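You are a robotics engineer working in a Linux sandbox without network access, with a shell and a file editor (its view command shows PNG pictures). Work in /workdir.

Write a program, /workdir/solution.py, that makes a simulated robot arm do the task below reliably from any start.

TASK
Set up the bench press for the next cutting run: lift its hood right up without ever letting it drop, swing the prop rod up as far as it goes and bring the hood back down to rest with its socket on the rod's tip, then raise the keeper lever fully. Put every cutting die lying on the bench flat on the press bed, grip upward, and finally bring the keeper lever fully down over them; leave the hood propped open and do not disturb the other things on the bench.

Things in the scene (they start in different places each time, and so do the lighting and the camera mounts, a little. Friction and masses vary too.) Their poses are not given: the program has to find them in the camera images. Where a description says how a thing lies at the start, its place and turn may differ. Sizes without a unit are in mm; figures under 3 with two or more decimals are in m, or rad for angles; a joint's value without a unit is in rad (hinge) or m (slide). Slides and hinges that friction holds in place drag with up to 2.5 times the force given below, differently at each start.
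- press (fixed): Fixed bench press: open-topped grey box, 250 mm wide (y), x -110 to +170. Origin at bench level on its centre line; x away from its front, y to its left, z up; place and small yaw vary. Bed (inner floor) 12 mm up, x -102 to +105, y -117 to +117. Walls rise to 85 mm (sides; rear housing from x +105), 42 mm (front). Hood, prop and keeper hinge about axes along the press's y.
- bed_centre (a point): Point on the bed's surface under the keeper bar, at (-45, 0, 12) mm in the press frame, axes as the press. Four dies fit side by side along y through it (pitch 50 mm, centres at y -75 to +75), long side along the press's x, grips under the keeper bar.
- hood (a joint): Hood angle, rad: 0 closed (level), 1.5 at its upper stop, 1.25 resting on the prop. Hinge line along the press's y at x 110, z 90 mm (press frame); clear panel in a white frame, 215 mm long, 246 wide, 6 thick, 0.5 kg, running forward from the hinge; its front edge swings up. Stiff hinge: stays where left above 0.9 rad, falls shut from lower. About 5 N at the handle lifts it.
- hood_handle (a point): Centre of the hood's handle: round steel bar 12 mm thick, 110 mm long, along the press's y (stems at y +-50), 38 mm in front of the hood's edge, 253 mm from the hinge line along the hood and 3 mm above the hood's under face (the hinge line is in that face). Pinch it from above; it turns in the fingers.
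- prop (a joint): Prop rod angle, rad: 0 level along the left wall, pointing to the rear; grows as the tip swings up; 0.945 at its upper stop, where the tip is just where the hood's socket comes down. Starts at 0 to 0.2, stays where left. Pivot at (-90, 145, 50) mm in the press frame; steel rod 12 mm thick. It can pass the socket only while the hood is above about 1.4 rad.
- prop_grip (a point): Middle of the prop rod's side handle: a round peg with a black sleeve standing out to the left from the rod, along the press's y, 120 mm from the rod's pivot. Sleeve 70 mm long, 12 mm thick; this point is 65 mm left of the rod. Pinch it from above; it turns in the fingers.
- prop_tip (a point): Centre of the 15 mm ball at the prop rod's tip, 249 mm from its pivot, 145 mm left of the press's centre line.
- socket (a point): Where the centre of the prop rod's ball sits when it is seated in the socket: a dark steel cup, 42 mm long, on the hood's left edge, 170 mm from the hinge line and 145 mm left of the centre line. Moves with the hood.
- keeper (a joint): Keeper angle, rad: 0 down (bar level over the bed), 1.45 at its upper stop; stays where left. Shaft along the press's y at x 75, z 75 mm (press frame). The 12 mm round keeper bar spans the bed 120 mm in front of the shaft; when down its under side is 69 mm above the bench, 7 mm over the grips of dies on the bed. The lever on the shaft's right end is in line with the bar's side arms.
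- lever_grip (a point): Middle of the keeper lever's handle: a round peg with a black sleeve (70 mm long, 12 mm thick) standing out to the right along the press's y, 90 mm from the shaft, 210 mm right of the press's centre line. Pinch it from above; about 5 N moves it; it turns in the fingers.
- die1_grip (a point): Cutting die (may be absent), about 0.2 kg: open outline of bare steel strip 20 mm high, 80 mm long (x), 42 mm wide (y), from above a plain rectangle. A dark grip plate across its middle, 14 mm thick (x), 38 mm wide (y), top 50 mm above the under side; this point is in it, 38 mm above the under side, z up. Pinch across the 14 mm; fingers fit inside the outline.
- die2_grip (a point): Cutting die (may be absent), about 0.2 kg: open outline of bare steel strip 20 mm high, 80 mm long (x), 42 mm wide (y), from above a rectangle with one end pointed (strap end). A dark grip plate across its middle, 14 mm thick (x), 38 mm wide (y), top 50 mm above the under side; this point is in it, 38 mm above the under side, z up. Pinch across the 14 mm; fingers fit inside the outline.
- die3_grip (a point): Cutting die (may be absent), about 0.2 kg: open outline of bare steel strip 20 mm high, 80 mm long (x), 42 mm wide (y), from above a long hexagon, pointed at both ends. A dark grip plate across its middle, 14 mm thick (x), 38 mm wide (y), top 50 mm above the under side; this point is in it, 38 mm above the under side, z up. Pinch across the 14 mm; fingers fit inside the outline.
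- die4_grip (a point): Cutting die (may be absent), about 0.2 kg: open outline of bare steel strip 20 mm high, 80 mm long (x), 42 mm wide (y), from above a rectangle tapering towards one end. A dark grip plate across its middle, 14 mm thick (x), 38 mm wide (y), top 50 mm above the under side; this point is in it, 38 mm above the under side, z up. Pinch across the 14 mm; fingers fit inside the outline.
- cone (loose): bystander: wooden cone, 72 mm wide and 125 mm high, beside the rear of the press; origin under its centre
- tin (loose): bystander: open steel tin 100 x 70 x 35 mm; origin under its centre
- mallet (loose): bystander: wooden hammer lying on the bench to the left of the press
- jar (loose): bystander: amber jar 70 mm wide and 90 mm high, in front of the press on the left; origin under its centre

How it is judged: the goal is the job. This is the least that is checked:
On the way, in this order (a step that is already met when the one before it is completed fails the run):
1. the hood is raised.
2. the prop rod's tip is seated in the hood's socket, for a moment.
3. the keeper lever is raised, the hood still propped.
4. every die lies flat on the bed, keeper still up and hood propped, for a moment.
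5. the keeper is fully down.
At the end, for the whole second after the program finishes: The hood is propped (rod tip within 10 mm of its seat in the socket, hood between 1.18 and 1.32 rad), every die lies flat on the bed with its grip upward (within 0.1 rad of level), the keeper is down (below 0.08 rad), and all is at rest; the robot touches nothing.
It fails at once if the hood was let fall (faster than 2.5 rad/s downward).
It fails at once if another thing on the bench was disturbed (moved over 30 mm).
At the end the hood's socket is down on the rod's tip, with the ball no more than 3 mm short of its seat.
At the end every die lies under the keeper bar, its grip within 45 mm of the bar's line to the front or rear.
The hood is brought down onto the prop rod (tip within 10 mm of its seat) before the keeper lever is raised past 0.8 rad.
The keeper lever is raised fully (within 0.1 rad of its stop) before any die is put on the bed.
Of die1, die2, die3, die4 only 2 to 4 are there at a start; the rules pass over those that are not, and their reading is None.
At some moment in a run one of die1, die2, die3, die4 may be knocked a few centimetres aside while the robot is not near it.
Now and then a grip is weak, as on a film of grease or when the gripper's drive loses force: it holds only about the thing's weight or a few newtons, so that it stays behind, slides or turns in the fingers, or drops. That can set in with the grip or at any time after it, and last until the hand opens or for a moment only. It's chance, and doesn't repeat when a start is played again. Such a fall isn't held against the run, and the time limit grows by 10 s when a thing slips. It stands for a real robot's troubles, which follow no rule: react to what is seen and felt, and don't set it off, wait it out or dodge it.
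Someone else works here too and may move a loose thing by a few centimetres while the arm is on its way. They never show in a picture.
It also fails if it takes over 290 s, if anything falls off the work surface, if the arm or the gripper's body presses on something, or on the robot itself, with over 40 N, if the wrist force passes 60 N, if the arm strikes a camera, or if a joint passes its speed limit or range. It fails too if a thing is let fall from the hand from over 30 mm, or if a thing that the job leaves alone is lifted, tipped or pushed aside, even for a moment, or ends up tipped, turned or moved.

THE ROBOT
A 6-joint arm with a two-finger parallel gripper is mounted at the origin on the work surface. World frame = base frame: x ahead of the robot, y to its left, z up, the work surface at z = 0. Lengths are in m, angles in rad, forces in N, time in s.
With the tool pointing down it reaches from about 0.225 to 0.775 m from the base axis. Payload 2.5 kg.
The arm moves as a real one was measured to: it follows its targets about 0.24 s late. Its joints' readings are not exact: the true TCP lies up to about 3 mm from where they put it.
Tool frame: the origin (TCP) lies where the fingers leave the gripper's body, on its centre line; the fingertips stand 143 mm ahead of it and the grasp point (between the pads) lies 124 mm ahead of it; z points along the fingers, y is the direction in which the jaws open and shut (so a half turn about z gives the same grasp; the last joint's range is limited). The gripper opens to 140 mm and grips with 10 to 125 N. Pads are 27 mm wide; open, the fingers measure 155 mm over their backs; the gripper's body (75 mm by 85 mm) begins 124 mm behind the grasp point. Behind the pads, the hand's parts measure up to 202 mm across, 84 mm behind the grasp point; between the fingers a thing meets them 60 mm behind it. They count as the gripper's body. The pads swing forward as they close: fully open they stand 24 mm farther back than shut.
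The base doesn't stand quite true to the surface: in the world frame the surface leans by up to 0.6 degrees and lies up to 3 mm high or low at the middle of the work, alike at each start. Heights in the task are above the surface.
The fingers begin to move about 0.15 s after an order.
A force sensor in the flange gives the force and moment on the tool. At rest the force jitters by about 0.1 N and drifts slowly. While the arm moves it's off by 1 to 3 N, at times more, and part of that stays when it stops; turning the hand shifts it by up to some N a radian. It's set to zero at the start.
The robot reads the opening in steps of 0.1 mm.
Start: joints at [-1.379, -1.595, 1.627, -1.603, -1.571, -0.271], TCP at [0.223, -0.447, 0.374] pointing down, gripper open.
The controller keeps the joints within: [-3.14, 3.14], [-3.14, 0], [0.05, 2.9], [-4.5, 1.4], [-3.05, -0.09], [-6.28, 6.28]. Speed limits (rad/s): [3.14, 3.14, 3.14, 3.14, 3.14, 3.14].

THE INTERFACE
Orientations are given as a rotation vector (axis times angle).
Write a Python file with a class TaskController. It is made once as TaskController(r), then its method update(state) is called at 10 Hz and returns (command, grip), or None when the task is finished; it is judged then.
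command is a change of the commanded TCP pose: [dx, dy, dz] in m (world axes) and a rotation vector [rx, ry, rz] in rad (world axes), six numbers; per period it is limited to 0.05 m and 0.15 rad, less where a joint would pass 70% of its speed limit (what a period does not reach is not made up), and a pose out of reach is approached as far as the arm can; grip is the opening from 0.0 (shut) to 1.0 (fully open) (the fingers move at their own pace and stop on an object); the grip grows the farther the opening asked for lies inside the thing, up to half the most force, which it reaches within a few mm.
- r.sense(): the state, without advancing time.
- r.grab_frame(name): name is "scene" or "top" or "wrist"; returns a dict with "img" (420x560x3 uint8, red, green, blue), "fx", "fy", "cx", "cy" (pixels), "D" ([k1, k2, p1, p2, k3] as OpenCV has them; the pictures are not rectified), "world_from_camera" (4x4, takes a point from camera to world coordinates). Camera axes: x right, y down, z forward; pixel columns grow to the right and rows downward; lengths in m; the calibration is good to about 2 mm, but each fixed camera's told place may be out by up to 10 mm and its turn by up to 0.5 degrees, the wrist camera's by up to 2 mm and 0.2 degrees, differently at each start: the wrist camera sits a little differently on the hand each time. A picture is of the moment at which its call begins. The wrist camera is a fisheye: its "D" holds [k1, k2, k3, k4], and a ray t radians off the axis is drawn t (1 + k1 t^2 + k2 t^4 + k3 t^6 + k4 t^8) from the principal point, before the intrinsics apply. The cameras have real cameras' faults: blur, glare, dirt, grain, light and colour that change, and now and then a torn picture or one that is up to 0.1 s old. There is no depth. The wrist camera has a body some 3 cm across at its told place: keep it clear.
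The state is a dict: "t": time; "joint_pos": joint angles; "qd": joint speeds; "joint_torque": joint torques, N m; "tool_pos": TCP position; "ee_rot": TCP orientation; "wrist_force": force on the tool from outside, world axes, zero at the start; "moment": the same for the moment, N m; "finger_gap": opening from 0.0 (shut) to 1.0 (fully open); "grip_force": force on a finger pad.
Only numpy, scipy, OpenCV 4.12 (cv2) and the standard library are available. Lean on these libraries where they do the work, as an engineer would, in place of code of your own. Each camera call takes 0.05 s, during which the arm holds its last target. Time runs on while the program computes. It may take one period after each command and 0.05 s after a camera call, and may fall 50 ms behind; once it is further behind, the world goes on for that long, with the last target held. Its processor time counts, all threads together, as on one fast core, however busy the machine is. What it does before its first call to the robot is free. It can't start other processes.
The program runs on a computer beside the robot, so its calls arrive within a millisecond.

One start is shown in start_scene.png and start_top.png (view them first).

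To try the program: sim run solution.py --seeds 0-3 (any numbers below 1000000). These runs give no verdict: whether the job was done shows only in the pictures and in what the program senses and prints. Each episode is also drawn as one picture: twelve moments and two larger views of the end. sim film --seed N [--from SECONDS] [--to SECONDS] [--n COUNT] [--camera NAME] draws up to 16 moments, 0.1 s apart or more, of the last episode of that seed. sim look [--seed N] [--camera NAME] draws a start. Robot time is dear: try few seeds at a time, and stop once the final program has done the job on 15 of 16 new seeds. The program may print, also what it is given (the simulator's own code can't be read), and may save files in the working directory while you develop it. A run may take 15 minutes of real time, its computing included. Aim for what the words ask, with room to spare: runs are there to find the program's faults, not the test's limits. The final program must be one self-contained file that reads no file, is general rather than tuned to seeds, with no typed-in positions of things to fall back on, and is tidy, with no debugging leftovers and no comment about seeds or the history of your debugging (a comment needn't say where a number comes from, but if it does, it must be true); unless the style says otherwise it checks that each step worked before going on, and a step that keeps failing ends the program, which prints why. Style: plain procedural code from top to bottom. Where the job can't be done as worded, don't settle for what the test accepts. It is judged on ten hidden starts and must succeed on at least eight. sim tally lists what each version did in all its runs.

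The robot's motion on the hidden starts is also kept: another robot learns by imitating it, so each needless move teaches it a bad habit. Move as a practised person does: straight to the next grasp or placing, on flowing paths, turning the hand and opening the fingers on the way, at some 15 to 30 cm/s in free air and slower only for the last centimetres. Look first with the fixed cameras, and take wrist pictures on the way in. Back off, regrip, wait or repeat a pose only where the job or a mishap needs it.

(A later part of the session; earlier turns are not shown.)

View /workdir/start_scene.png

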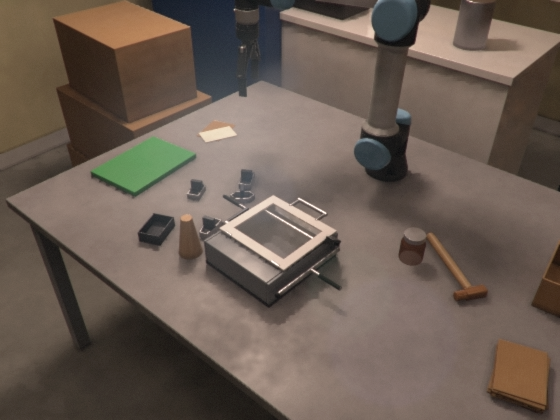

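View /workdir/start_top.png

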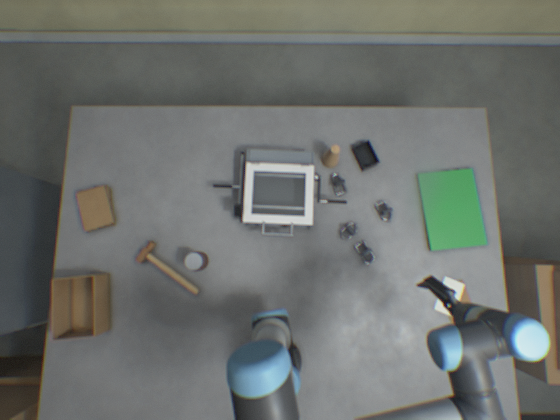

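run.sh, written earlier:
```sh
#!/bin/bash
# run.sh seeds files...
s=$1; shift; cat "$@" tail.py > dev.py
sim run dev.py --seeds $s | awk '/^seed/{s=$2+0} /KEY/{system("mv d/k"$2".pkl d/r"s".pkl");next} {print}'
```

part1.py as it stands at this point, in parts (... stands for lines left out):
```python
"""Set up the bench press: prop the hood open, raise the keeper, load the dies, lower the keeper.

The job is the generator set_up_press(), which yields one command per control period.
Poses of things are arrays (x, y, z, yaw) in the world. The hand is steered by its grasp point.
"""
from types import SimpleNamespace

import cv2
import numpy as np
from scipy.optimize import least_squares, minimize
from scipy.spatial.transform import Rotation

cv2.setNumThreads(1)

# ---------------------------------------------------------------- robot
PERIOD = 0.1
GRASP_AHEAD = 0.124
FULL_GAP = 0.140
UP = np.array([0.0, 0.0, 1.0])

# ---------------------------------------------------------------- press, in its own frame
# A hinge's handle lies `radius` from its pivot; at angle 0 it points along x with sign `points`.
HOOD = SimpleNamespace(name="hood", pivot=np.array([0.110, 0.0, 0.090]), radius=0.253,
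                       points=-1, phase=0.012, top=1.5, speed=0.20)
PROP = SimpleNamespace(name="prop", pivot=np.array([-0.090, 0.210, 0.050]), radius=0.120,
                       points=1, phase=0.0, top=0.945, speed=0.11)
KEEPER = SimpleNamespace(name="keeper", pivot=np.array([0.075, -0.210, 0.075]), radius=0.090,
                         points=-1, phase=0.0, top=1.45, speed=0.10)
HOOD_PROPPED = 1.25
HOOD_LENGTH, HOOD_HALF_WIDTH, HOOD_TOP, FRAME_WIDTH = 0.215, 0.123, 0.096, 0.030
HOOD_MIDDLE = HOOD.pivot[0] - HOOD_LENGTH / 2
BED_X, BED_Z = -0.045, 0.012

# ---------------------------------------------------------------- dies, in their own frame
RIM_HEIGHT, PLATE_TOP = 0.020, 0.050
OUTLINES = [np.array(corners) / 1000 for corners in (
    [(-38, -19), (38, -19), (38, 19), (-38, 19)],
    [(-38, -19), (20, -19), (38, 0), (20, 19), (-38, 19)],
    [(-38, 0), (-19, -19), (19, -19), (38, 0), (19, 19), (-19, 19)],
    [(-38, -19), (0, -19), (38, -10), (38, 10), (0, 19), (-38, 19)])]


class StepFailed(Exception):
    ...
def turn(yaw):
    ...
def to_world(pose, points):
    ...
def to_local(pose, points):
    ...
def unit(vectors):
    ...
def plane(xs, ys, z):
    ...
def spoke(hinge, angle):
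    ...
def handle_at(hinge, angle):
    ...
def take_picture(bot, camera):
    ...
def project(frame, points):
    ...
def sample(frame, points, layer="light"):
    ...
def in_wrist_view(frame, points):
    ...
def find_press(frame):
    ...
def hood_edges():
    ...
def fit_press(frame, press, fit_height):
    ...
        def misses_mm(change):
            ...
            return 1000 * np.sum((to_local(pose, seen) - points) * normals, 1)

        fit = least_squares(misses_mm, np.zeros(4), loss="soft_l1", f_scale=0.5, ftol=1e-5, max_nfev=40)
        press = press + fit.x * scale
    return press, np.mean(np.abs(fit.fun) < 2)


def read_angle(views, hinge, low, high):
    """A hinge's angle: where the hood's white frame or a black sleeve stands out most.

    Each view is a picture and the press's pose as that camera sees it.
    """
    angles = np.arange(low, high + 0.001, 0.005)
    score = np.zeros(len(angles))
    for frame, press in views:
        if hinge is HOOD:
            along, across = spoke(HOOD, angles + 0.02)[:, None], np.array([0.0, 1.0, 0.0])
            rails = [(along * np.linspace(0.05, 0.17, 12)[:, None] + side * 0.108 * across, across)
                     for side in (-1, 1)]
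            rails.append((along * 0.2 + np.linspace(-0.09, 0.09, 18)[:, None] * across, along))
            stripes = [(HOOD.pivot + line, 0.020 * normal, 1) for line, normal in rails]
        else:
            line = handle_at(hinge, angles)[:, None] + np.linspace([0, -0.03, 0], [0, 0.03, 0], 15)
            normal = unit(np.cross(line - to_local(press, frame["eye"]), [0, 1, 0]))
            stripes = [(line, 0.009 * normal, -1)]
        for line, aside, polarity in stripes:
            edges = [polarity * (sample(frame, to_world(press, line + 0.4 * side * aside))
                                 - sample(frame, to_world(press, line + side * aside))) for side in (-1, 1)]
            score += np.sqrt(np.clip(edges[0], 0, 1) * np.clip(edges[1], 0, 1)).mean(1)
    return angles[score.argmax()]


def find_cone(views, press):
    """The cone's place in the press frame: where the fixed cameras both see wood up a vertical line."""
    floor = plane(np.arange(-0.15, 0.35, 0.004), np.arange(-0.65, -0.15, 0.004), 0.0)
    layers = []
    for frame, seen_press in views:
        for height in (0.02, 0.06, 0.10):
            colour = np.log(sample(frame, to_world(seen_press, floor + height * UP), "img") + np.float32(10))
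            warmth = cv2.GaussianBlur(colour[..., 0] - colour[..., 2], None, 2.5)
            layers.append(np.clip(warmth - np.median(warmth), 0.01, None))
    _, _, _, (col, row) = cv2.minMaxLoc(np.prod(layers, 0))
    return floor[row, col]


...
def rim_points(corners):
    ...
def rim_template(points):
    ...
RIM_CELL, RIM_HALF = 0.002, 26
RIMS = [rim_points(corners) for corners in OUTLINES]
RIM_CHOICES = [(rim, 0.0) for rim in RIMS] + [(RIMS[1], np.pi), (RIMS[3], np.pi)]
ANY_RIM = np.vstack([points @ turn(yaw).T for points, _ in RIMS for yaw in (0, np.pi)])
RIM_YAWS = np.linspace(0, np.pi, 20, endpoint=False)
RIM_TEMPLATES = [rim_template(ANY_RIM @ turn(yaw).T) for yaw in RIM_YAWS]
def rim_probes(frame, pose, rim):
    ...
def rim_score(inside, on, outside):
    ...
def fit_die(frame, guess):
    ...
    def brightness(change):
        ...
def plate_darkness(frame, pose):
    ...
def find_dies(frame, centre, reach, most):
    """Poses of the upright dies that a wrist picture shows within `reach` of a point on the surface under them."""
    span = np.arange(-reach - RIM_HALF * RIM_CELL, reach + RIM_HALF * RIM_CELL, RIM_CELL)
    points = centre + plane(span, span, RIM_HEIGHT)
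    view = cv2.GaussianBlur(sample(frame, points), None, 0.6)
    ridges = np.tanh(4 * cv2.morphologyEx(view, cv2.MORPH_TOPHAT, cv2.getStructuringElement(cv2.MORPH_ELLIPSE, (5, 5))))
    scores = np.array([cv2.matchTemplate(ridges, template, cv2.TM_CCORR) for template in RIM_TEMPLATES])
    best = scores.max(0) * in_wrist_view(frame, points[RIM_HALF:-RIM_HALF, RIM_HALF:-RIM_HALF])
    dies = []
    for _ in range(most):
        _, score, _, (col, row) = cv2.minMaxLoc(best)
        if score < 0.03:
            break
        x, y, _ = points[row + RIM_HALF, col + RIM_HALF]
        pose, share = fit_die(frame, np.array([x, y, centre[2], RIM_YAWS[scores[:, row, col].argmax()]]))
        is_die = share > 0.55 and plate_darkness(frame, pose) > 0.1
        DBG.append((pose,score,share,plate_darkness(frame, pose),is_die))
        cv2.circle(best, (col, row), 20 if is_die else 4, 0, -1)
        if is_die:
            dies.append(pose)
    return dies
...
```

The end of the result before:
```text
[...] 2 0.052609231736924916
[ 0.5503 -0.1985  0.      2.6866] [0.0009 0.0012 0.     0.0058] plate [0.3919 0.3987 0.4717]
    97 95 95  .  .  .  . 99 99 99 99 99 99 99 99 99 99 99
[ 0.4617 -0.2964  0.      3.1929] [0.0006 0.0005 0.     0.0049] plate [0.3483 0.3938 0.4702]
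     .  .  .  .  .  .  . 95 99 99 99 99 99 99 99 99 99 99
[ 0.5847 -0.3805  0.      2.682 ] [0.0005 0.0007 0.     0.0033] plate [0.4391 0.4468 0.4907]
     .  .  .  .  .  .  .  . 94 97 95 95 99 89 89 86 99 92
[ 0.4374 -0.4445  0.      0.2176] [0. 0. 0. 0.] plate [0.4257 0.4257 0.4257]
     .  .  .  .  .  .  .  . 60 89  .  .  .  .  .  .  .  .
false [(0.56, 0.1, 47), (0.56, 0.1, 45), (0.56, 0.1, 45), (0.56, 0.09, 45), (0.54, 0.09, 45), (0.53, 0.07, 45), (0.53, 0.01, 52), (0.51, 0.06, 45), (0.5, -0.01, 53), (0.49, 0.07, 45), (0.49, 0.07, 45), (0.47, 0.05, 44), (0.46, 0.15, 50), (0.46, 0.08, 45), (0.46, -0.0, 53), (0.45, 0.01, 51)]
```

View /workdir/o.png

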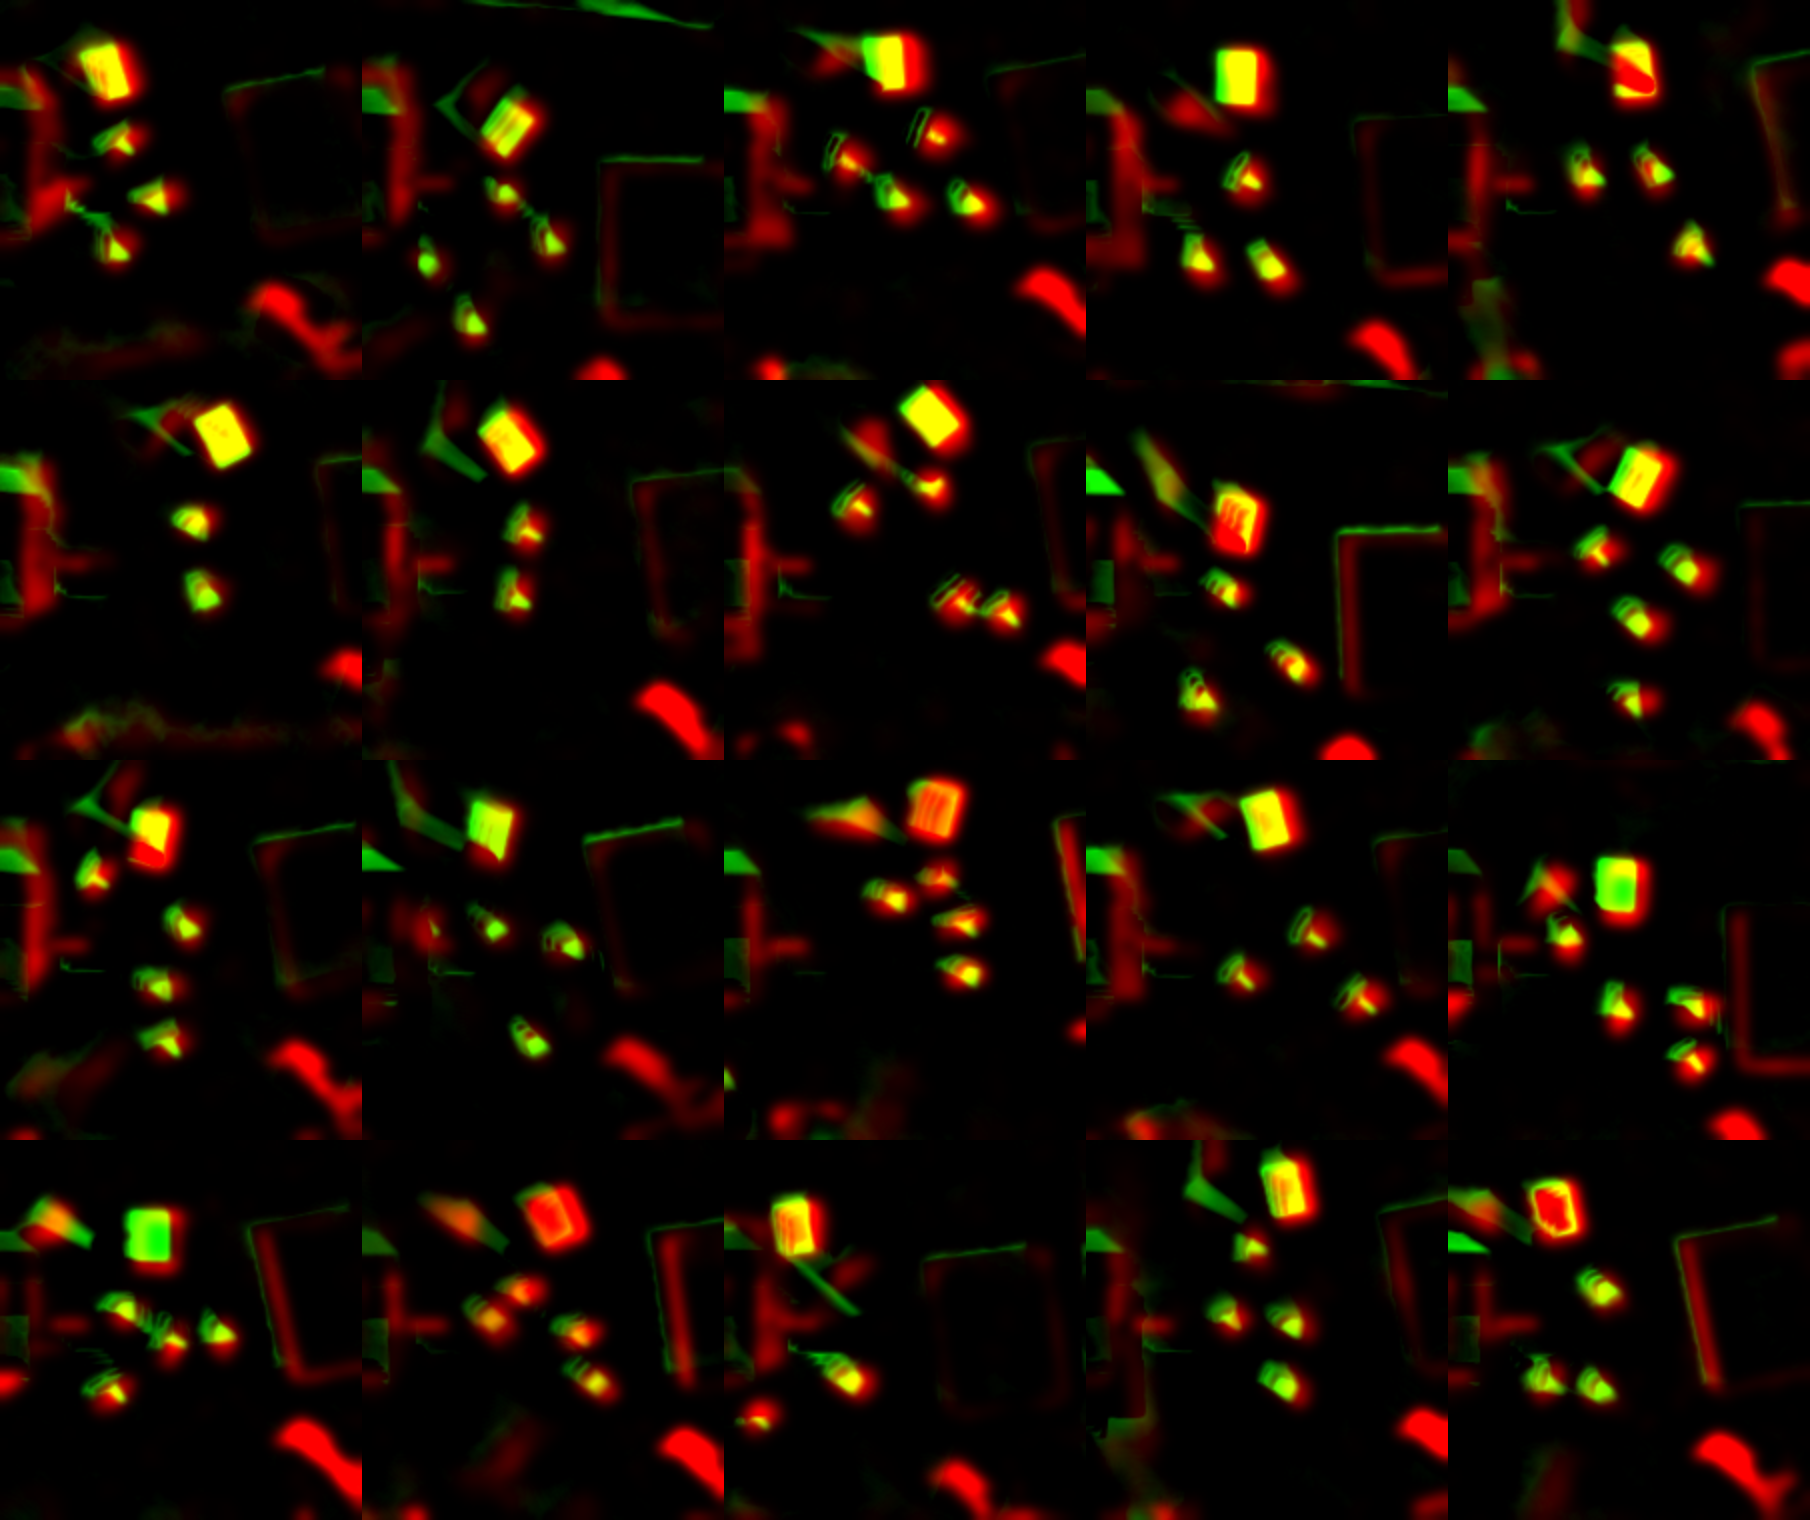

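```bash
cd /workdir; python3 - <<'E'
s=open('part1.py').read()
s=s.replace("        DBG.append((pose,score,share,plate_darkness(frame, pose),is_die))\n","").replace("DBG=[]\n","")
s=s.replace("is_die = share > 0.55 and plate_darkness(frame, pose) > 0.1","is_die = share > 0.62 and plate_darkness(frame, pose) > 0.17")
s=s.replace("import Rotation\n","import Rotation, Slerp\n")
s=s.replace('''UP = np.array([0.0, 0.0, 1.0])
''','''OPEN_GAP = 0.042
FIRM, LIGHT = 0.003, 0.002       # how far inside a thing the jaws are sent; a light grip yields at a hard stop
FREE_SPEED, ACCELERATION, TURN_SPEED = 0.27, 0.8, 1.3
TRIES = 4
UP = np.array([0.0, 0.0, 1.0])
# Boxes (centre, half sizes) round the hand at OPEN_GAP, in tool axes from the grasp point:
# pads, fingers, knuckles, body, wrist and camera.
HAND_BOXES = np.array([[(0, 0, -10), (14, 31, 29)], [(0, 0, -62), (19, 58, 23)], [(0, 0, -120), (20, 68, 35)],
                       [(0, 0, -174), (38, 43, 50)], [(0, 0, -300), (44, 44, 76)],
                       [(73, -16, -205), (18, 18, 18)]]) / 1000
ROOM = 0.020                     # clearance that is good enough for a planned move
''')
s=s.replace("top=1.5, speed=0.20)","top=1.5, speed=0.20, sink=0.005)").replace("speed=0.11)","speed=0.11, sink=0.003)").replace("speed=0.10)","speed=0.10, sink=0.0)")
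s=s.replace("sign `points`.\n","sign `points`.\n# It is pinched `sink` deeper than the grasp point, because it rolls towards the fingertips as it rises.\n")
s=s.replace("BED_X, BED_Z = -0.045, 0.012\n",'''HANDLE_THICKNESS = 0.012
HANDLE_PITCH = -0.15             # the hand leans back at the handles, to keep its camera off the hood
BED_X, BED_Z = -0.045, 0.012
SLOTS = (0.081, 0.027, -0.027, -0.081)
CARRY_HEIGHT = 0.160
''')
s=s.replace("RIM_HEIGHT, PLATE_TOP = 0.020, 0.050\n","RIM_HEIGHT, PLATE_TOP, PLATE_THICKNESS, GRIP_HEIGHT = 0.020, 0.050, 0.014, 0.040\nDIE_BOX = np.array([[(0, 0, 10), (40, 21, 10)]]) / 1000\n")
open('sol1.py','w').write(s.rstrip()+'\n')
E
cat > sol2.py <<'E'


def half_turns_off(angle):
    """An angle with whole half turns taken off: a die is gripped alike from either end."""
    return (angle + np.pi / 2) % np.pi - np.pi / 2


def distance(a, b):
    return np.linalg.norm(a[:2] - b[:2])


def in_press(bot, point):
    x, y, _ = to_local(bot.press, point[:3])
    return -0.11 < x < 0.17 and abs(y) < 0.125


def note_dies(bot, poses):
    """Enter one picture's sightings. A die's pose is the median of its last three, which outvotes a bad picture."""
    loose = [die for die in bot.dies if die.slot is None]
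    for pose in sorted(poses, key=lambda p: min((distance(p, die.pose) for die in loose), default=0)):
        die = min(loose, key=lambda d: distance(pose, d.pose), default=None)
        if die is None or distance(pose, die.pose) > 0.07:
            die = SimpleNamespace(sightings=[], slot=None, tries=0)
            bot.dies.append(die)
        loose = [other for other in loose if other is not die]
        die.sightings.append(pose)
        recent = np.array(die.sightings[-3:])
        recent[:, 3] = pose[3] + half_turns_off(recent[:, 3] - pose[3])
        die.pose = np.median(recent, 0)
        die.sure_at = bot.state["t"] if len(recent) > 1 and distance(pose, die.pose) < 0.003 else -np.inf


def scan_bench(bot):
    """Take a wrist picture and note the dies on the bench under the camera."""
    frame = take_picture(bot, "wrist")
    centre = np.array([bot.press[0] - 0.08, frame["eye"][1], bot.press[2]])
    note_dies(bot, [pose for pose in find_dies(frame, centre, 0.24, 7) if not in_press(bot, pose)])


def look_near(bot, point, reach):
    """Take a wrist picture and note the loose dies near a point, on the bench or on the bed."""
    frame = take_picture(bot, "wrist")
    poses = []
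    for on_bed in {in_press(bot, point[:3] + [0, side * reach, 0]) for side in (-1, 0, 1)}:
        centre = np.array([*point[:2], bot.press[2] + BED_Z * on_bed])
        poses += [pose for pose in find_dies(frame, centre, reach, 3) if in_press(bot, pose) == on_bed]
    loaded = [die.pose for die in bot.dies if die.slot is not None]
    note_dies(bot, [pose for pose in poses if all(distance(pose, other) > 0.03 for other in loaded)])


# ================================================================ moving
def hand_down(yaw, lean=0.0, pitch=0.0):
    """The hand pointing down with its jaws along `yaw` and its camera to the right; `lean` is about the jaws' axis."""
    return Rotation.from_euler("ZYX", [yaw, pitch, lean]) * Rotation.from_matrix([[0, -1, 0], [-1, 0, 0], [0, 0, -1]])


def grasp_point(bot):
    return bot.state["tool_pos"] + GRASP_AHEAD * Rotation.from_rotvec(bot.state["ee_rot"]).apply(UP)


def finger_gap(bot):
    return bot.state["finger_gap"] * FULL_GAP


def holding(bot):
    return bot.state["grip_force"] > 1.0 or finger_gap(bot) > bot.gap + 0.0005


def step(bot, pos, rot):
    """Send the grasp point's target for one period."""
    shift = pos - bot.pos - GRASP_AHEAD * (rot.apply(UP) - bot.rot.apply(UP))
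    command = np.r_[shift, (rot * bot.rot.inv()).as_rotvec()]
    bot.velocity = (pos - bot.pos) / PERIOD
    bot.pos, bot.rot = pos, rot
    yield command, bot.gap / FULL_GAP


def wait(bot, periods, until=lambda: False):
    for _ in range(periods):
        if until():
            return
        yield from step(bot, bot.pos, bot.rot)


def via(pos, rot, rounding=0.06):
    """A waypoint; the path starts to bend `rounding` before it."""
    return SimpleNamespace(pos=pos, rot=rot, rounding=rounding)


def smooth_path(route):
    """A route with its corners rounded: points, their distances along it, and the waypoints' distances along it."""
    points, marks = [route[0].pos], [0]
    t = np.linspace(0, 1, 9)[:, None]
    for before, corner, after in zip(route, route[1:], route[2:]):
        back, ahead = [(other.pos - corner.pos) * corner.rounding
                       / max(np.linalg.norm(other.pos - corner.pos), corner.rounding + other.rounding)
                       for other in (before, after)]
        marks.append(len(points) + len(t) // 2)
        points.extend(corner.pos + (1 - t) ** 2 * back + t ** 2 * ahead)
    points = np.array(points + [route[-1].pos])
    along = np.r_[0, np.cumsum(np.linalg.norm(np.diff(points, axis=0), axis=1) + 1e-9)]
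    return points, along, along[marks + [-1]]


def poses_along(route, path, travelled):
    points, along, marks = path
    travelled = np.clip(travelled, 0, along[-1])
    pos = np.stack([np.interp(travelled, along, axis) for axis in points.T], -1)
    return pos, Slerp(marks, Rotation.concatenate([point.rot for point in route]))(travelled)


def follow(bot, route, watch=None, end_speed=0.03):
    """Move through a route's waypoints without stopping. Returns whether its end was reached.

    `route` may be a function, so that the waypoints can follow what is seen on the way.
    `watch` gets the period's number and the distance left, and breaks the move off by returning True.
    """
    start = via(bot.pos, bot.rot, 0.0)
    travelled, speed = 0.0, min(np.linalg.norm(bot.velocity), 0.1)
    for tick in itertools.count():
        waypoints = [start] + (route() if callable(route) else route)
        path = smooth_path(waypoints)
        marks = path[2]
        left = marks[-1] - travelled
        corner_speeds = [0.05 + 4 * point.rounding + 2 * abs(mark - travelled)
                         for point, mark in zip(waypoints[1:-1], marks[1:-1])]
        speed = min(FREE_SPEED, speed + ACCELERATION * PERIOD, end_speed + 3 * max(left, 0), *corner_speeds)
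        pos, rot = poses_along(waypoints, path, travelled + speed * PERIOD)
        twist = (rot * bot.rot.inv()).as_rotvec()
        share = min(1.0, TURN_SPEED * PERIOD / (np.linalg.norm(twist) + 1e-9))
        travelled += share * min(speed * PERIOD, left)
        yield from step(bot, bot.pos + share * (pos - bot.pos), Rotation.from_rotvec(share * twist) * bot.rot)
        if watch and watch(tick, marks[-1] - travelled):
            return False
        if travelled > marks[-1] - 1e-6:
            return True


def pinch(bot, thickness, squeeze):
    """Close the fingers as the hand comes to rest. Returns whether they hold something that thick."""
    yield from wait(bot, 8, lambda: np.linalg.norm(grasp_point(bot) - bot.pos) < 0.004)
    bot.gap = thickness - squeeze
    yield from wait(bot, 1)
    bot.free_force = bot.state["wrist_force"]
    yield from wait(bot, 10, lambda: finger_gap(bot) < thickness + 0.0005)
    yield from wait(bot, 1)
    return holding(bot) and finger_gap(bot) < thickness + 0.003


def let_go(bot):
    """Stop where the hand is and open the fingers."""
    bot.gap = OPEN_GAP
    yield from step(bot, grasp_point(bot), bot.rot)
    yield from wait(bot, 8, lambda: finger_gap(bot) > 0.017)


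# ================================================================ keeping clear
def rod(a, b, radius):
    """Balls (x, y, z, radius) along a line."""
    return np.linspace([*a, radius], [*b, radius], 2 + int(np.linalg.norm(np.subtract(a, b)) / 0.014))


def open_press_balls():
    """The press with its hood propped and its keeper up, as balls in its own frame."""
    left = np.array([0.0, 1.0, 0.0])
    edge = HOOD.pivot + HOOD_LENGTH * spoke(HOOD, HOOD_PROPPED)
    handle, lever = handle_at(HOOD, HOOD_PROPPED), handle_at(KEEPER, KEEPER.top)
    shaft = KEEPER.pivot * [1, 0, 1]
    bar = shaft + 0.120 * spoke(KEEPER, KEEPER.top)
    prop = PROP.pivot - 0.065 * left
    rods = [rod(middle - half * left, middle + half * left, 0.006)
            for middle, half in ((edge, 0.123), (handle, 0.055), (bar, 0.11), (shaft, 0.14), ([-0.106, 0, 0.036], 0.12))]
    rods += [rod(lever - 0.035 * left, lever + 0.07 * left, 0.006),
             rod(KEEPER.pivot + 0.07 * left, lever + 0.07 * left, 0.008),
             rod(prop, prop + 0.249 * spoke(PROP, PROP.top), 0.006)]
    for y in (-0.121, 0.121):
        rods += [rod([-0.106, y, z], [0.166, y, z], 0.004) for z in (0.055, 0.081)]
        rods.append(rod(HOOD.pivot + y * left, edge + y * left, 0.005))
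    return np.vstack(rods)


def cone_balls(bot):
    return np.linspace([*bot.cone[:2], 0.02, 0.038], [*bot.cone[:2], 0.112, 0.022], 7)


def obstacles(bot, die):
    """Balls, in the press frame, round all that the hand must miss while it loads a die."""
    plates = [rod(*to_local(bot.press, to_world(other.pose, [[0, -0.012, 0.04], [0, 0.012, 0.04]])), 0.01)
              for other in bot.dies if other is not die and len(other.sightings) > 1]
    return np.vstack([open_press_balls(), cone_balls(bot), *plates])


def clearance(bot, balls, boxes, pos, rot):
    """Least distance between balls in the press frame and boxes carried through a series of world poses."""
    offsets = to_world(bot.press, balls[:, :3]) - np.reshape(pos, (-1, 1, 3))
    centres = np.moveaxis(offsets @ rot.as_matrix(), -1, 0).astype(np.float32, order="C")
    gaps = [np.linalg.norm(np.maximum(np.abs(centres - middle) - half, 0), axis=0)
            for middle, half in np.float32(boxes)[..., None, None]]
    return (np.min(gaps, 0) - balls[:, 3]).min()


# ================================================================ hood, prop and keeper
def at_press(bot, point, rounding=0.06):
    """A waypoint given in the press frame, with the hand held as for the handles."""
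    return via(to_world(bot.press, point), hand_down(bot.press[3], pitch=HANDLE_PITCH), rounding)


def hold_point(bot, hinge, angle):
    """Where the grasp point goes to pinch a handle, in the press frame."""
    return handle_at(hinge, angle) + [0, bot.lever_shift * (hinge is KEEPER), -hinge.sink]


def down_to_handle(bot, hinge, angle, height=0.07):
    point = hold_point(bot, hinge, angle)
    return [at_press(bot, point + height * np.array([HANDLE_PITCH, 0, 1]), height - 0.03), at_press(bot, point, 0.0)]


def choose_lever_shift(bot):
    """Where along its sleeve to pinch the keeper lever so that the hand stays clear of the cone."""
    arc = handle_at(KEEPER, np.linspace(0, KEEPER.top, 12))
    rot = hand_down(bot.press[3], pitch=HANDLE_PITCH)
    return max((0.0, 0.012, -0.012, 0.024, -0.024), key=lambda shift: min(
        ROOM, clearance(bot, cone_balls(bot), HAND_BOXES, to_world(bot.press, arc + [0, shift, 0]), rot)))


def hand_on_arc(bot, hinge):
    """The hand's angle about a hinge, its distance from the axis and its place along the axis."""
    x, y, z = to_local(bot.press, grasp_point(bot)) + hinge.sink * UP - hinge.pivot
    return np.arctan2(z, hinge.points * x) - hinge.phase, np.hypot(x, z), y


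def swing(bot, hinge, goal):
    """Carry a pinched handle round its hinge, yielding to side forces. Returns whether a stop was felt at `goal`."""
    angle, radius, side = hand_on_arc(bot, hinge)
    way = 1 if goal == hinge.top else -1
    creep = 0.010 if goal == 0 else 0.016
    speed, drags = 0.0, [8.0] * 3
    while holding(bot):
        reached = hand_on_arc(bot, hinge)[0]
        force = (bot.state["wrist_force"] - bot.free_force) @ turn(bot.press[3])
        drag = -way * force @ spoke(hinge, reached + np.pi / 2)
        short = way * (goal - reached) * hinge.radius
        if short < 0.007 and drag > max(np.median(drags[-8:]) + 4.5, 9.0):
            return True
        if short < -0.014 or np.linalg.norm(force) > 38:
            return False
        if goal == 0 and short < 0.025:
            bot.gap = HANDLE_THICKNESS - LIGHT
        drags.append(drag)
        radius += 3e-5 * force @ spoke(hinge, reached)
        side += 2e-5 * force[1]
        speed = min(hinge.speed, speed + 0.05, max(creep, 3.5 * way * (goal - angle) * hinge.radius))
        angle += way * speed * PERIOD / hinge.radius
        point = hinge.pivot + radius * spoke(hinge, angle) + [0, side, -hinge.sink]
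        yield from step(bot, to_world(bot.press, point), bot.rot)
    return False


def work_hinge(bot, hinge, goal):
    """With the fingers round its handle, swing a hinge to its stop at `goal`; regrip if the handle gets away."""
    for _ in range(TRIES):
        squeeze = LIGHT if goal == 0 and hand_on_arc(bot, hinge)[0] < 0.5 else FIRM
        done = (yield from pinch(bot, HANDLE_THICKNESS, squeeze)) and (yield from swing(bot, hinge, goal))
        left_at = hand_on_arc(bot, hinge)[0]
        yield from let_go(bot)
        if done:
            return
        print(f"The {hinge.name} did not reach its stop; taking hold again.")
        yield from wait(bot, 5)
        if hinge is HOOD:
            angle = read_angle(take_picture(bot, "scene"), bot.scene_press, HOOD, 0.0, HOOD.top)
            angle = 0.0 if angle < 0.5 else angle
        else:
            angle = read_angle(take_picture(bot, "wrist"), bot.press, hinge,
                               max(left_at - 0.6, 0.0), min(left_at + 0.6, hinge.top))
        route = down_to_handle(bot, hinge, angle, 0.05)
        between_fingers = abs(bot.rot.inv().apply(route[-1].pos - bot.pos)[1]) < 0.012
        yield from follow(bot, route[1:] if between_fingers else [via(bot.pos + 0.03 * UP, bot.rot, 0.02)] + route)
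    raise StepFailed(f"the {hinge.name} could not be brought to {goal} rad")


def raise_hood(bot):
    """Go to the hood's handle, noting the dies and refining the press's pose on the way, and lift it right up."""
    fits = []

    def refine():
        press, agreement = fit_press(take_picture(bot, "wrist"), bot.press, fit_height=True)
        if agreement > 0.5:
            fits.append(press)
            bot.press = np.median(fits[-5:], 0)

    def watch(tick, left):
        if left < 0.15 and (tick % 2 == 0 or left < 0.04):
            refine()
        elif left > 0.15 and tick % 3 == 0:
            scan_bench(bot)
        if left < 0.05 and not fits:
            raise StepFailed("the wrist camera cannot make out the hood")

    bot.gap = OPEN_GAP
    yield from follow(bot, lambda: down_to_handle(bot, HOOD, 0.0, 0.11), watch)
    yield from work_hinge(bot, HOOD, HOOD.top)


def past_hood(bot, angle, side):
    """Waypoints that slide the open fingers off the raised hood's handle, sideways, and round the hood's corner."""
    x, _, z = handle_at(HOOD, angle)
    return [at_press(bot, [x - 0.004, side * 0.09, z + 0.025], 0.04), at_press(bot, [x - 0.04, side * 0.215, z + 0.01])]


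def prop_hood(bot, prop_angle):
    """Swing the prop rod up, then bring the hood down until its socket rests on the rod."""
    yield from follow(bot, past_hood(bot, HOOD.top, 1) + down_to_handle(bot, PROP, prop_angle))
    yield from work_hinge(bot, PROP, PROP.top)
    yield from follow(bot, [down_to_handle(bot, PROP, PROP.top)[0], *past_hood(bot, HOOD.top, 1)[::-1],
                            down_to_handle(bot, HOOD, HOOD.top)[1]])
    yield from work_hinge(bot, HOOD, HOOD_PROPPED)


def raise_keeper(bot):
    def watch(tick, left):
        if left < 0.25 and tick % 4 == 0:
            scan_bench(bot)

    bot.lever_shift = choose_lever_shift(bot)
    yield from follow(bot, past_hood(bot, HOOD_PROPPED, -1) + down_to_handle(bot, KEEPER, 0.0), watch)
    yield from work_hinge(bot, KEEPER, KEEPER.top)
    scan_bench(bot)


# ================================================================ loading the dies
def grasp_pose(die_pose, grasp):
    yaw = grasp.yaw + half_turns_off(die_pose[3] - grasp.yaw)
    return via(die_pose[:3] + GRIP_HEIGHT * UP, hand_down(yaw, grasp.lean), 0.0)


def slot_pose(bot, slot, lean):
    return via(to_world(bot.press, [BED_X, slot, BED_Z + GRIP_HEIGHT]), hand_down(bot.press[3], lean), 0.0)


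def above(point, rounding):
    """The waypoint over another at carrying height, or just clear of what the fingers are round if that is higher."""
    return via(np.array([*point.pos[:2], max(CARRY_HEIGHT, point.pos[2] + 0.045)]), point.rot, rounding)


def choose_grasp(bot, die, slot, balls):
    """The yaw and lean with the least turning that leave the hand room both at the die and at its slot."""
    nearest = half_turns_off(die.pose[3] - bot.press[3])
    grasps = []
    for lean in np.radians([0, 12, -12, 24, -24, 36, -36, 46, -46]):
        place = slot_pose(bot, slot, lean)
        room_at_slot = clearance(bot, balls, HAND_BOXES, place.pos, place.rot) + 0.008
        for twist in (nearest, nearest - np.copysign(np.pi, nearest)):
            grasp = SimpleNamespace(yaw=bot.press[3] + twist, lean=lean)
            pick = grasp_pose(die.pose, grasp)
            grasp.room = min(ROOM, room_at_slot,
                             clearance(bot, balls, HAND_BOXES, [pick.pos, pick.pos + 0.02 * UP], pick.rot))
            grasp.merit = grasp.room - 0.010 * abs(lean) - 0.003 * abs(twist)
            grasps.append(grasp)
    grasp = max(grasps, key=lambda g: g.merit)
    if grasp.room < 0.002:
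        raise StepFailed("there is no room for the hand at a die")
    return grasp


def way_out(bot, pick, far, aside, gate):
    """Waypoints from a die to `far`: up, shifted by `aside`, and round the raised lever by `gate` if there is one."""
    shift = turn(bot.press[3]) @ [*aside, 0]
    high = above(pick, 0.07 if to_local(bot.press, pick.pos + shift)[1] < -0.24 else 0.035)
    route = [pick, via(high.pos + shift, high.rot, high.rounding)]
    if any(aside):
        route.insert(1, via(pick.pos - 0.045 * pick.rot.apply(UP), pick.rot, 0.015))
    if gate:
        route.append(via(to_world(bot.press, [BED_X - 0.015, gate, CARRY_HEIGHT]), far.rot))
    return route + [far]


def choose_way(bot, die, pick, far, balls, carrying):
    """The shortest way_out that leaves room for the hand, and for the die if it is carried."""
    die_in_hand = pick.rot.inv() * Rotation.from_euler("z", die.pose[3])
    enough = min(ROOM, clearance(bot, balls, HAND_BOXES, pick.pos, pick.rot) - 0.001)
    ways = []
    for way in itertools.product([(0, 0), (-0.04, 0), (0, -0.04), (-0.05, -0.05), (0, -0.11), (-0.09, 0)],
                                 [None, -0.18, -0.28]):
        route = way_out(bot, pick, far, *way)
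        path = smooth_path(route)
        length = path[1][-1]
        pos, rot = poses_along(route, path, np.arange(0.02, length, 0.02))
        room = clearance(bot, balls, HAND_BOXES, pos, rot)
        if carrying:
            room = min(room, clearance(bot, balls, DIE_BOX, pos[2:] - GRIP_HEIGHT * UP, rot[2:] * die_in_hand))
        if room >= enough and not ways:
            return way
        ways.append((min(room, enough) - 0.02 * length, way))
    return max(ways, key=lambda rated: rated[0])[1]


def check_loaded(bot):
    """On the way up from the bed, look whether the die just put down lies flat in its slot. True if it does not."""
    die = bot.unchecked
    if die is None or grasp_point(bot)[2] < die.pose[2] + GRIP_HEIGHT + 0.02:
        return False
    frame = take_picture(bot, "wrist")
    pose, share = fit_die(frame, die.pose)
    if share > 0.6:
        die.pose, bot.unchecked = pose, None
    return bot.unchecked is not None and distance(grasp_point(bot), die.pose) > 0.01


def leave(bot):
    """The first waypoint of a move: straight up, if the fingers are down among things."""
    here = via(bot.pos, bot.rot)
    near_lever = np.linalg.norm(to_local(bot.press, bot.pos) - handle_at(KEEPER, KEEPER.top)) < 0.04
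    return [above(here, 0.03)] if near_lever or bot.pos[2] < CARRY_HEIGHT - 0.04 else []


def reach_die(bot, die, grasp, balls):
    """Bring the open fingers round a die's grip, steering by wrist pictures. False if the plan no longer holds."""
    planned, lead = die.pose, leave(bot)
    far = lead[0] if lead else via(bot.pos, bot.rot)
    way = choose_way(bot, die, grasp_pose(planned, grasp), far, balls, carrying=False)
    committed = False

    def route():
        return lead + way_out(bot, grasp_pose(die.pose, grasp), far, *way)[-2::-1]

    def watch(tick, left):
        nonlocal committed
        if bot.unchecked:
            return check_loaded(bot)
        if committed:
            return False
        if left > 0.2 and tick % 3 == 0:
            scan_bench(bot)
        elif left < 0.1 or left < 0.2 and tick % 2 == 0:
            look_near(bot, die.pose, 0.07)
        committed = left < 0.05
        moved = distance(die.pose, planned) > 0.012 or abs(half_turns_off(die.pose[3] - planned[3])) > 0.25
        return moved or committed and bot.state["t"] - die.sure_at > 0.7

    return (yield from follow(bot, route, watch))


def carry_die(bot, die, grasp, slot, balls):
    """Carry a pinched die to its slot and lower it until the bed takes it. Returns whether it stayed in the hand."""
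    pick, place = via(bot.pos, bot.rot, 0.0), slot_pose(bot, slot, grasp.lean)
    over = above(place, 0.03 if slot == SLOTS[-1] else 0.06)
    route = way_out(bot, pick, over, *choose_way(bot, die, pick, over, balls, carrying=True))
    lifts = []

    def landed():
        lifts.append(bot.state["wrist_force"][2])
        return lifts[-1] > np.median(lifts) + 4.0

    def watch(tick, left):
        if tick%3==0: take_picture(bot,"wrist")  #DEV
        return not holding(bot) or left < 0.10 and landed()

    if (yield from follow(bot, route[1:] + [via(place.pos + 0.004 * UP, place.rot, 0.0)], watch, end_speed=0.015)):
        while holding(bot) and not landed() and bot.pos[2] > place.pos[2] - 0.012:
            yield from step(bot, bot.pos - 0.0013 * UP, bot.rot)
    print("put %.1f"%bot.state["t"],(grasp_point(bot)-place.pos)*1e3,holding(bot),grasp.lean,round(grasp.room,4),len(route))  #DEV
    return holding(bot)


def find_again(bot, die):
    """Look for a die that is not where it should be, starting from its supposed pose."""
    die.slot, bot.unchecked = None, None
    die.sightings.clear()
    x, y, _ = to_local(bot.press, die.pose[:3])
    rot = hand_down(bot.press[3])
    if in_press(bot, die.pose) or y > -0.30:
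        x = min(x, BED_X)
    yield from follow(bot, leave(bot) + [via(to_world(bot.press, [x, min(y + 0.05, SLOTS[0]), CARRY_HEIGHT + 0.02]), rot, 0.0)])
    for _ in range(6):
        yield from wait(bot, 1)
        look_near(bot, die.pose, 0.12)
        if len(die.sightings) > 1:
            return
    raise StepFailed("a die is not to be seen upright anywhere near where it was")


def load_die(bot, die):
    """One try at putting a die in the farthest free slot."""
    slot = next(y for y in SLOTS if all(other.slot != y for other in bot.dies))
    balls = obstacles(bot, die)
    grasp = choose_grasp(bot, die, slot, balls)
    if not (yield from reach_die(bot, die, grasp, balls)):
        print("replan %.1f"%bot.state["t"],bot.unchecked is not None,die.sure_at,np.array(die.sightings[-3:]))  #DEV
        if bot.unchecked:
            yield from find_again(bot, bot.unchecked)
            return
        for _ in range(3):
            if bot.state["t"] - die.sure_at < 0.7:
                return
            yield from wait(bot, 1)
            look_near(bot, die.pose, 0.07)
        yield from find_again(bot, die)
        return
    held = (yield from pinch(bot, PLATE_THICKNESS, LIGHT)) and (yield from carry_die(bot, die, grasp, slot, balls))
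    last_held = grasp_point(bot)
    if held:
        yield from let_go(bot)
        die.slot, bot.unchecked = slot, die
        die.pose = np.r_[to_world(bot.press, [BED_X, slot, BED_Z]), bot.press[3]]
    else:
        print("A die slipped from the fingers; looking for it.")
        bot.gap = OPEN_GAP
        die.pose = np.r_[last_held[:2], die.pose[2:]]
        yield from find_again(bot, die)


def load_dies(bot):
    """Put every die on the bed, nearest first, and end with the fingers round the raised keeper lever."""
    if sum(len(die.sightings) > 1 for die in bot.dies) == 0:
        raise StepFailed("no die was seen on the bench")
    while True:
        loose = [die for die in bot.dies if die.slot is None and len(die.sightings) > 1]
        if loose and sum(die.slot is not None for die in bot.dies) < len(SLOTS):
            die = min(loose, key=lambda d: (d.tries == 0, distance(d.pose, bot.press)))
            die.tries += 1
            if die.tries > 2 * TRIES:
                raise StepFailed("a die could not be put on the bed")
            yield from load_die(bot, die)
            continue
        route = [*leave(bot), at_press(bot, [BED_X, -0.19, 0.215]), *down_to_handle(bot, KEEPER, KEEPER.top, 0.06)]
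        if (yield from follow(bot, route, lambda tick, left: check_loaded(bot))):
            return
        yield from find_again(bot, bot.unchecked)


# ================================================================ the job
def survey(bot):
    """Find the press and the cone with the fixed cameras. Returns the prop rod's angle."""
    for _ in range(TRIES):
        frames = [take_picture(bot, camera) for camera in ("top", "scene")]
        poses = [fit_press(frame, find_press(frame), fit_height=False)[0] for frame in frames]
        if distance(*poses) < 0.05 and abs(poses[0][3] - poses[1][3]) < 0.05:
            bot.press, bot.scene_press = np.mean(poses, 0), poses[1]
            bot.cone = find_cone(zip(frames, poses))
            return read_angle(frames[1], poses[1], PROP, 0.0, 0.2)
    raise StepFailed("the fixed cameras do not agree on where the press is")


def set_up_press(bot):
    try:
        prop_angle = survey(bot)
        yield from raise_hood(bot)
        yield from prop_hood(bot, prop_angle)
        yield from raise_keeper(bot)
        print("dies",[(to_local(bot.press,d.pose[:3])[:2],len(d.sightings)) for d in bot.dies],bot.press,bot.lever_shift)  #DEV
        yield from load_dies(bot)
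        yield from work_hinge(bot, KEEPER, 0.0)
        yield from follow(bot, down_to_handle(bot, KEEPER, 0.0)[:1], end_speed=0.1)
        yield from wait(bot, 3)
        print("end",[(to_local(bot.press,d.pose[:3])[:2],d.slot) for d in bot.dies])  #DEV
        print(f"The press is set up with {sum(die.slot is not None for die in bot.dies)} dies.")
    except StepFailed as reason:
        print(f"Stopped: {reason}.")


class TaskController:
    def __init__(self, r):
        state = r.sense()
        self.bot = SimpleNamespace(r=r, state=state, rot=Rotation.from_rotvec(state["ee_rot"]), velocity=np.zeros(3),
                                   gap=FULL_GAP, lever_shift=0.0, dies=[], unchecked=None)
        self.bot.pos = grasp_point(self.bot)
        self.job = set_up_press(self.bot)

    def update(self, state):
        self.bot.state = state
        return next(self.job, None)
E
python3 - <<'E'
s=open('sol1.py').read()+open('sol2.py').read()
s=s.replace("from types import","import itertools\nfrom types import")
a=s.index('def read_angle');b=s.index('def find_cone')
s=s[:a]+'''def read_angle(frame, press, hinge, low, high):
    """A hinge's angle: where the hood's white frame, or a handle's black sleeve, stands out most."""
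    angles = np.arange(low, high + 0.001, 0.005)
    across = np.array([0.0, 1.0, 0.0])
    if hinge is HOOD:
        along = spoke(HOOD, angles + 0.02)[:, None]
        rails = [(along * np.linspace(0.05, 0.17, 12)[:, None] + side * 0.108 * across, across) for side in (-1, 1)]
        rails.append((along * 0.2 + np.linspace(-0.09, 0.09, 18)[:, None] * across, along))
        stripes = [(HOOD.pivot + line, 0.020 * normal, 1) for line, normal in rails]
    else:
        line = handle_at(hinge, angles)[:, None] + np.linspace(-0.03, 0.03, 15)[:, None] * across
        stripes = [(line, 0.009 * unit(np.cross(line - to_local(press, frame["eye"]), across)), -1)]
    score = np.zeros(len(angles))
    for line, aside, polarity in stripes:
        edges = [polarity * (sample(frame, to_world(press, line + 0.4 * side * aside))
                             - sample(frame, to_world(press, line + side * aside))) for side in (-1, 1)]
        score += np.sqrt(np.clip(edges[0], 0, 1) * np.clip(edges[1], 0, 1)).mean(1)
    return angles[score.argmax()]


'''+s[b:]
s=s.replace("def find_cone(views, press):","def find_cone(views):")
s=s.replace('''        yield from let_go(bot)
        if done:''','''        print(hinge.name,"%.1f %.3f"%(bot.state["t"],left_at),done,end="; ")  #DEV
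        yield from let_go(bot)
        if done:''')
open('work.py','w').write(s)
E
time ./run.sh 2-3 work.py
```

```text
seed 2: ran (66.2 s)
  peaks (forces smoothed over 0.04 s; joint_speed as a share of its limit): {'wrist_N': 41.3, 'joint_speed': 0.34}; upsets: ['die1 was moved 19 mm at 26.4 s', 'die4 knocked at 56.8 s']
  printed:
    hood 7.7 1.516 True; prop 12.8 0.986 True; hood 16.9 1.261 True; keeper 21.2 0.787 False; The keeper did not reach its stop; taking hold again.
    keeper 24.2 1.486 True; dies [(array([-0.0361, -0.4246]), 11), (array([ 0.0942, -0.4966]), 10), (array([-0.0449, -0.5759]), 5), (array([ 0.0414, -0.3202]), 9)] [ 0.5439  0.1235 -0.0007 -0.1047] 0.0
    put 31.6 [-0.0363 -0.0044  0.3672] True 0.0 0.02 5
    put 40.6 [ 0.3435 -0.0108 -0.2611] True 0.0 0.02 5
    replan 43.0 False 43.0 [[ 0.583  -0.3825 -0.0007  2.6758]
     [ 0.6021 -0.3944 -0.0007  2.6817]
     [ 0.6024 -0.3947 -0.0007  2.669 ]]
    put 49.8 [ 0.1268 -0.0211  0.7307] True 0.0 0.02 4
    put 59.1 [ 0.4274 -0.1184 -0.2554] True 0.0 0.02 4
    keeper 63.8 0.045 True; end [(array([-0.05  ,  0.0307]), 0.027), (array([-0.0455, -0.0274]), -0.027), (array([-0.0485, -0.0805]), -0.081), (array([-0.0508,  0.084 ]), 0.081)]
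    The press is set up with 4 dies.
seed 3: ran (57.55 s)
  peaks (forces smoothed over 0.04 s; joint_speed as a share of its limit): {'wrist_N': 45.46, 'joint_speed': 0.32}; upsets: ['die1 was moved 25 mm at 0.6 s', 'die4 knocked at 42.5 s']
  printed:
    hood 7.3 1.512 True; prop 12.8 0.996 True; hood 16.9 1.255 True; keeper 21.2 0.786 False; The keeper did not reach its stop; taking hold again.
    keeper 24.1 1.476 True; dies [(array([-0.1785, -0.4247]), 10), (array([ 0.0099, -0.3995]), 9), (array([-0.1547, -0.3044]), 9)] [0.5628 0.0994 0.0008 0.0112] 0.0
    put 32.1 [-0.1149 -0.0051 -0.982 ] True 0.0 0.02 4
    put 40.8 [-0.0731  0.0062  0.3394] True 0.0 0.02 5
    put 50.1 [ 0.3955 -0.0779 -1.5517] True 0.0 0.02 4
    keeper 55.1 0.033 True; end [(array([-0.0449, -0.029 ]), -0.027), (array([-0.0448,  0.0237]), 0.027), (array([-0.0454,  0.0795]), 0.081)]
    The press is set up with 3 dies.
seed 2 drawn, picture: /workdir/pics/film_27_2.png
seed 3 drawn, picture: /workdir/pics/film_27_3.png
2 run

real	2m0.070s
user	0m0.057s
sys	0m0.027s
```

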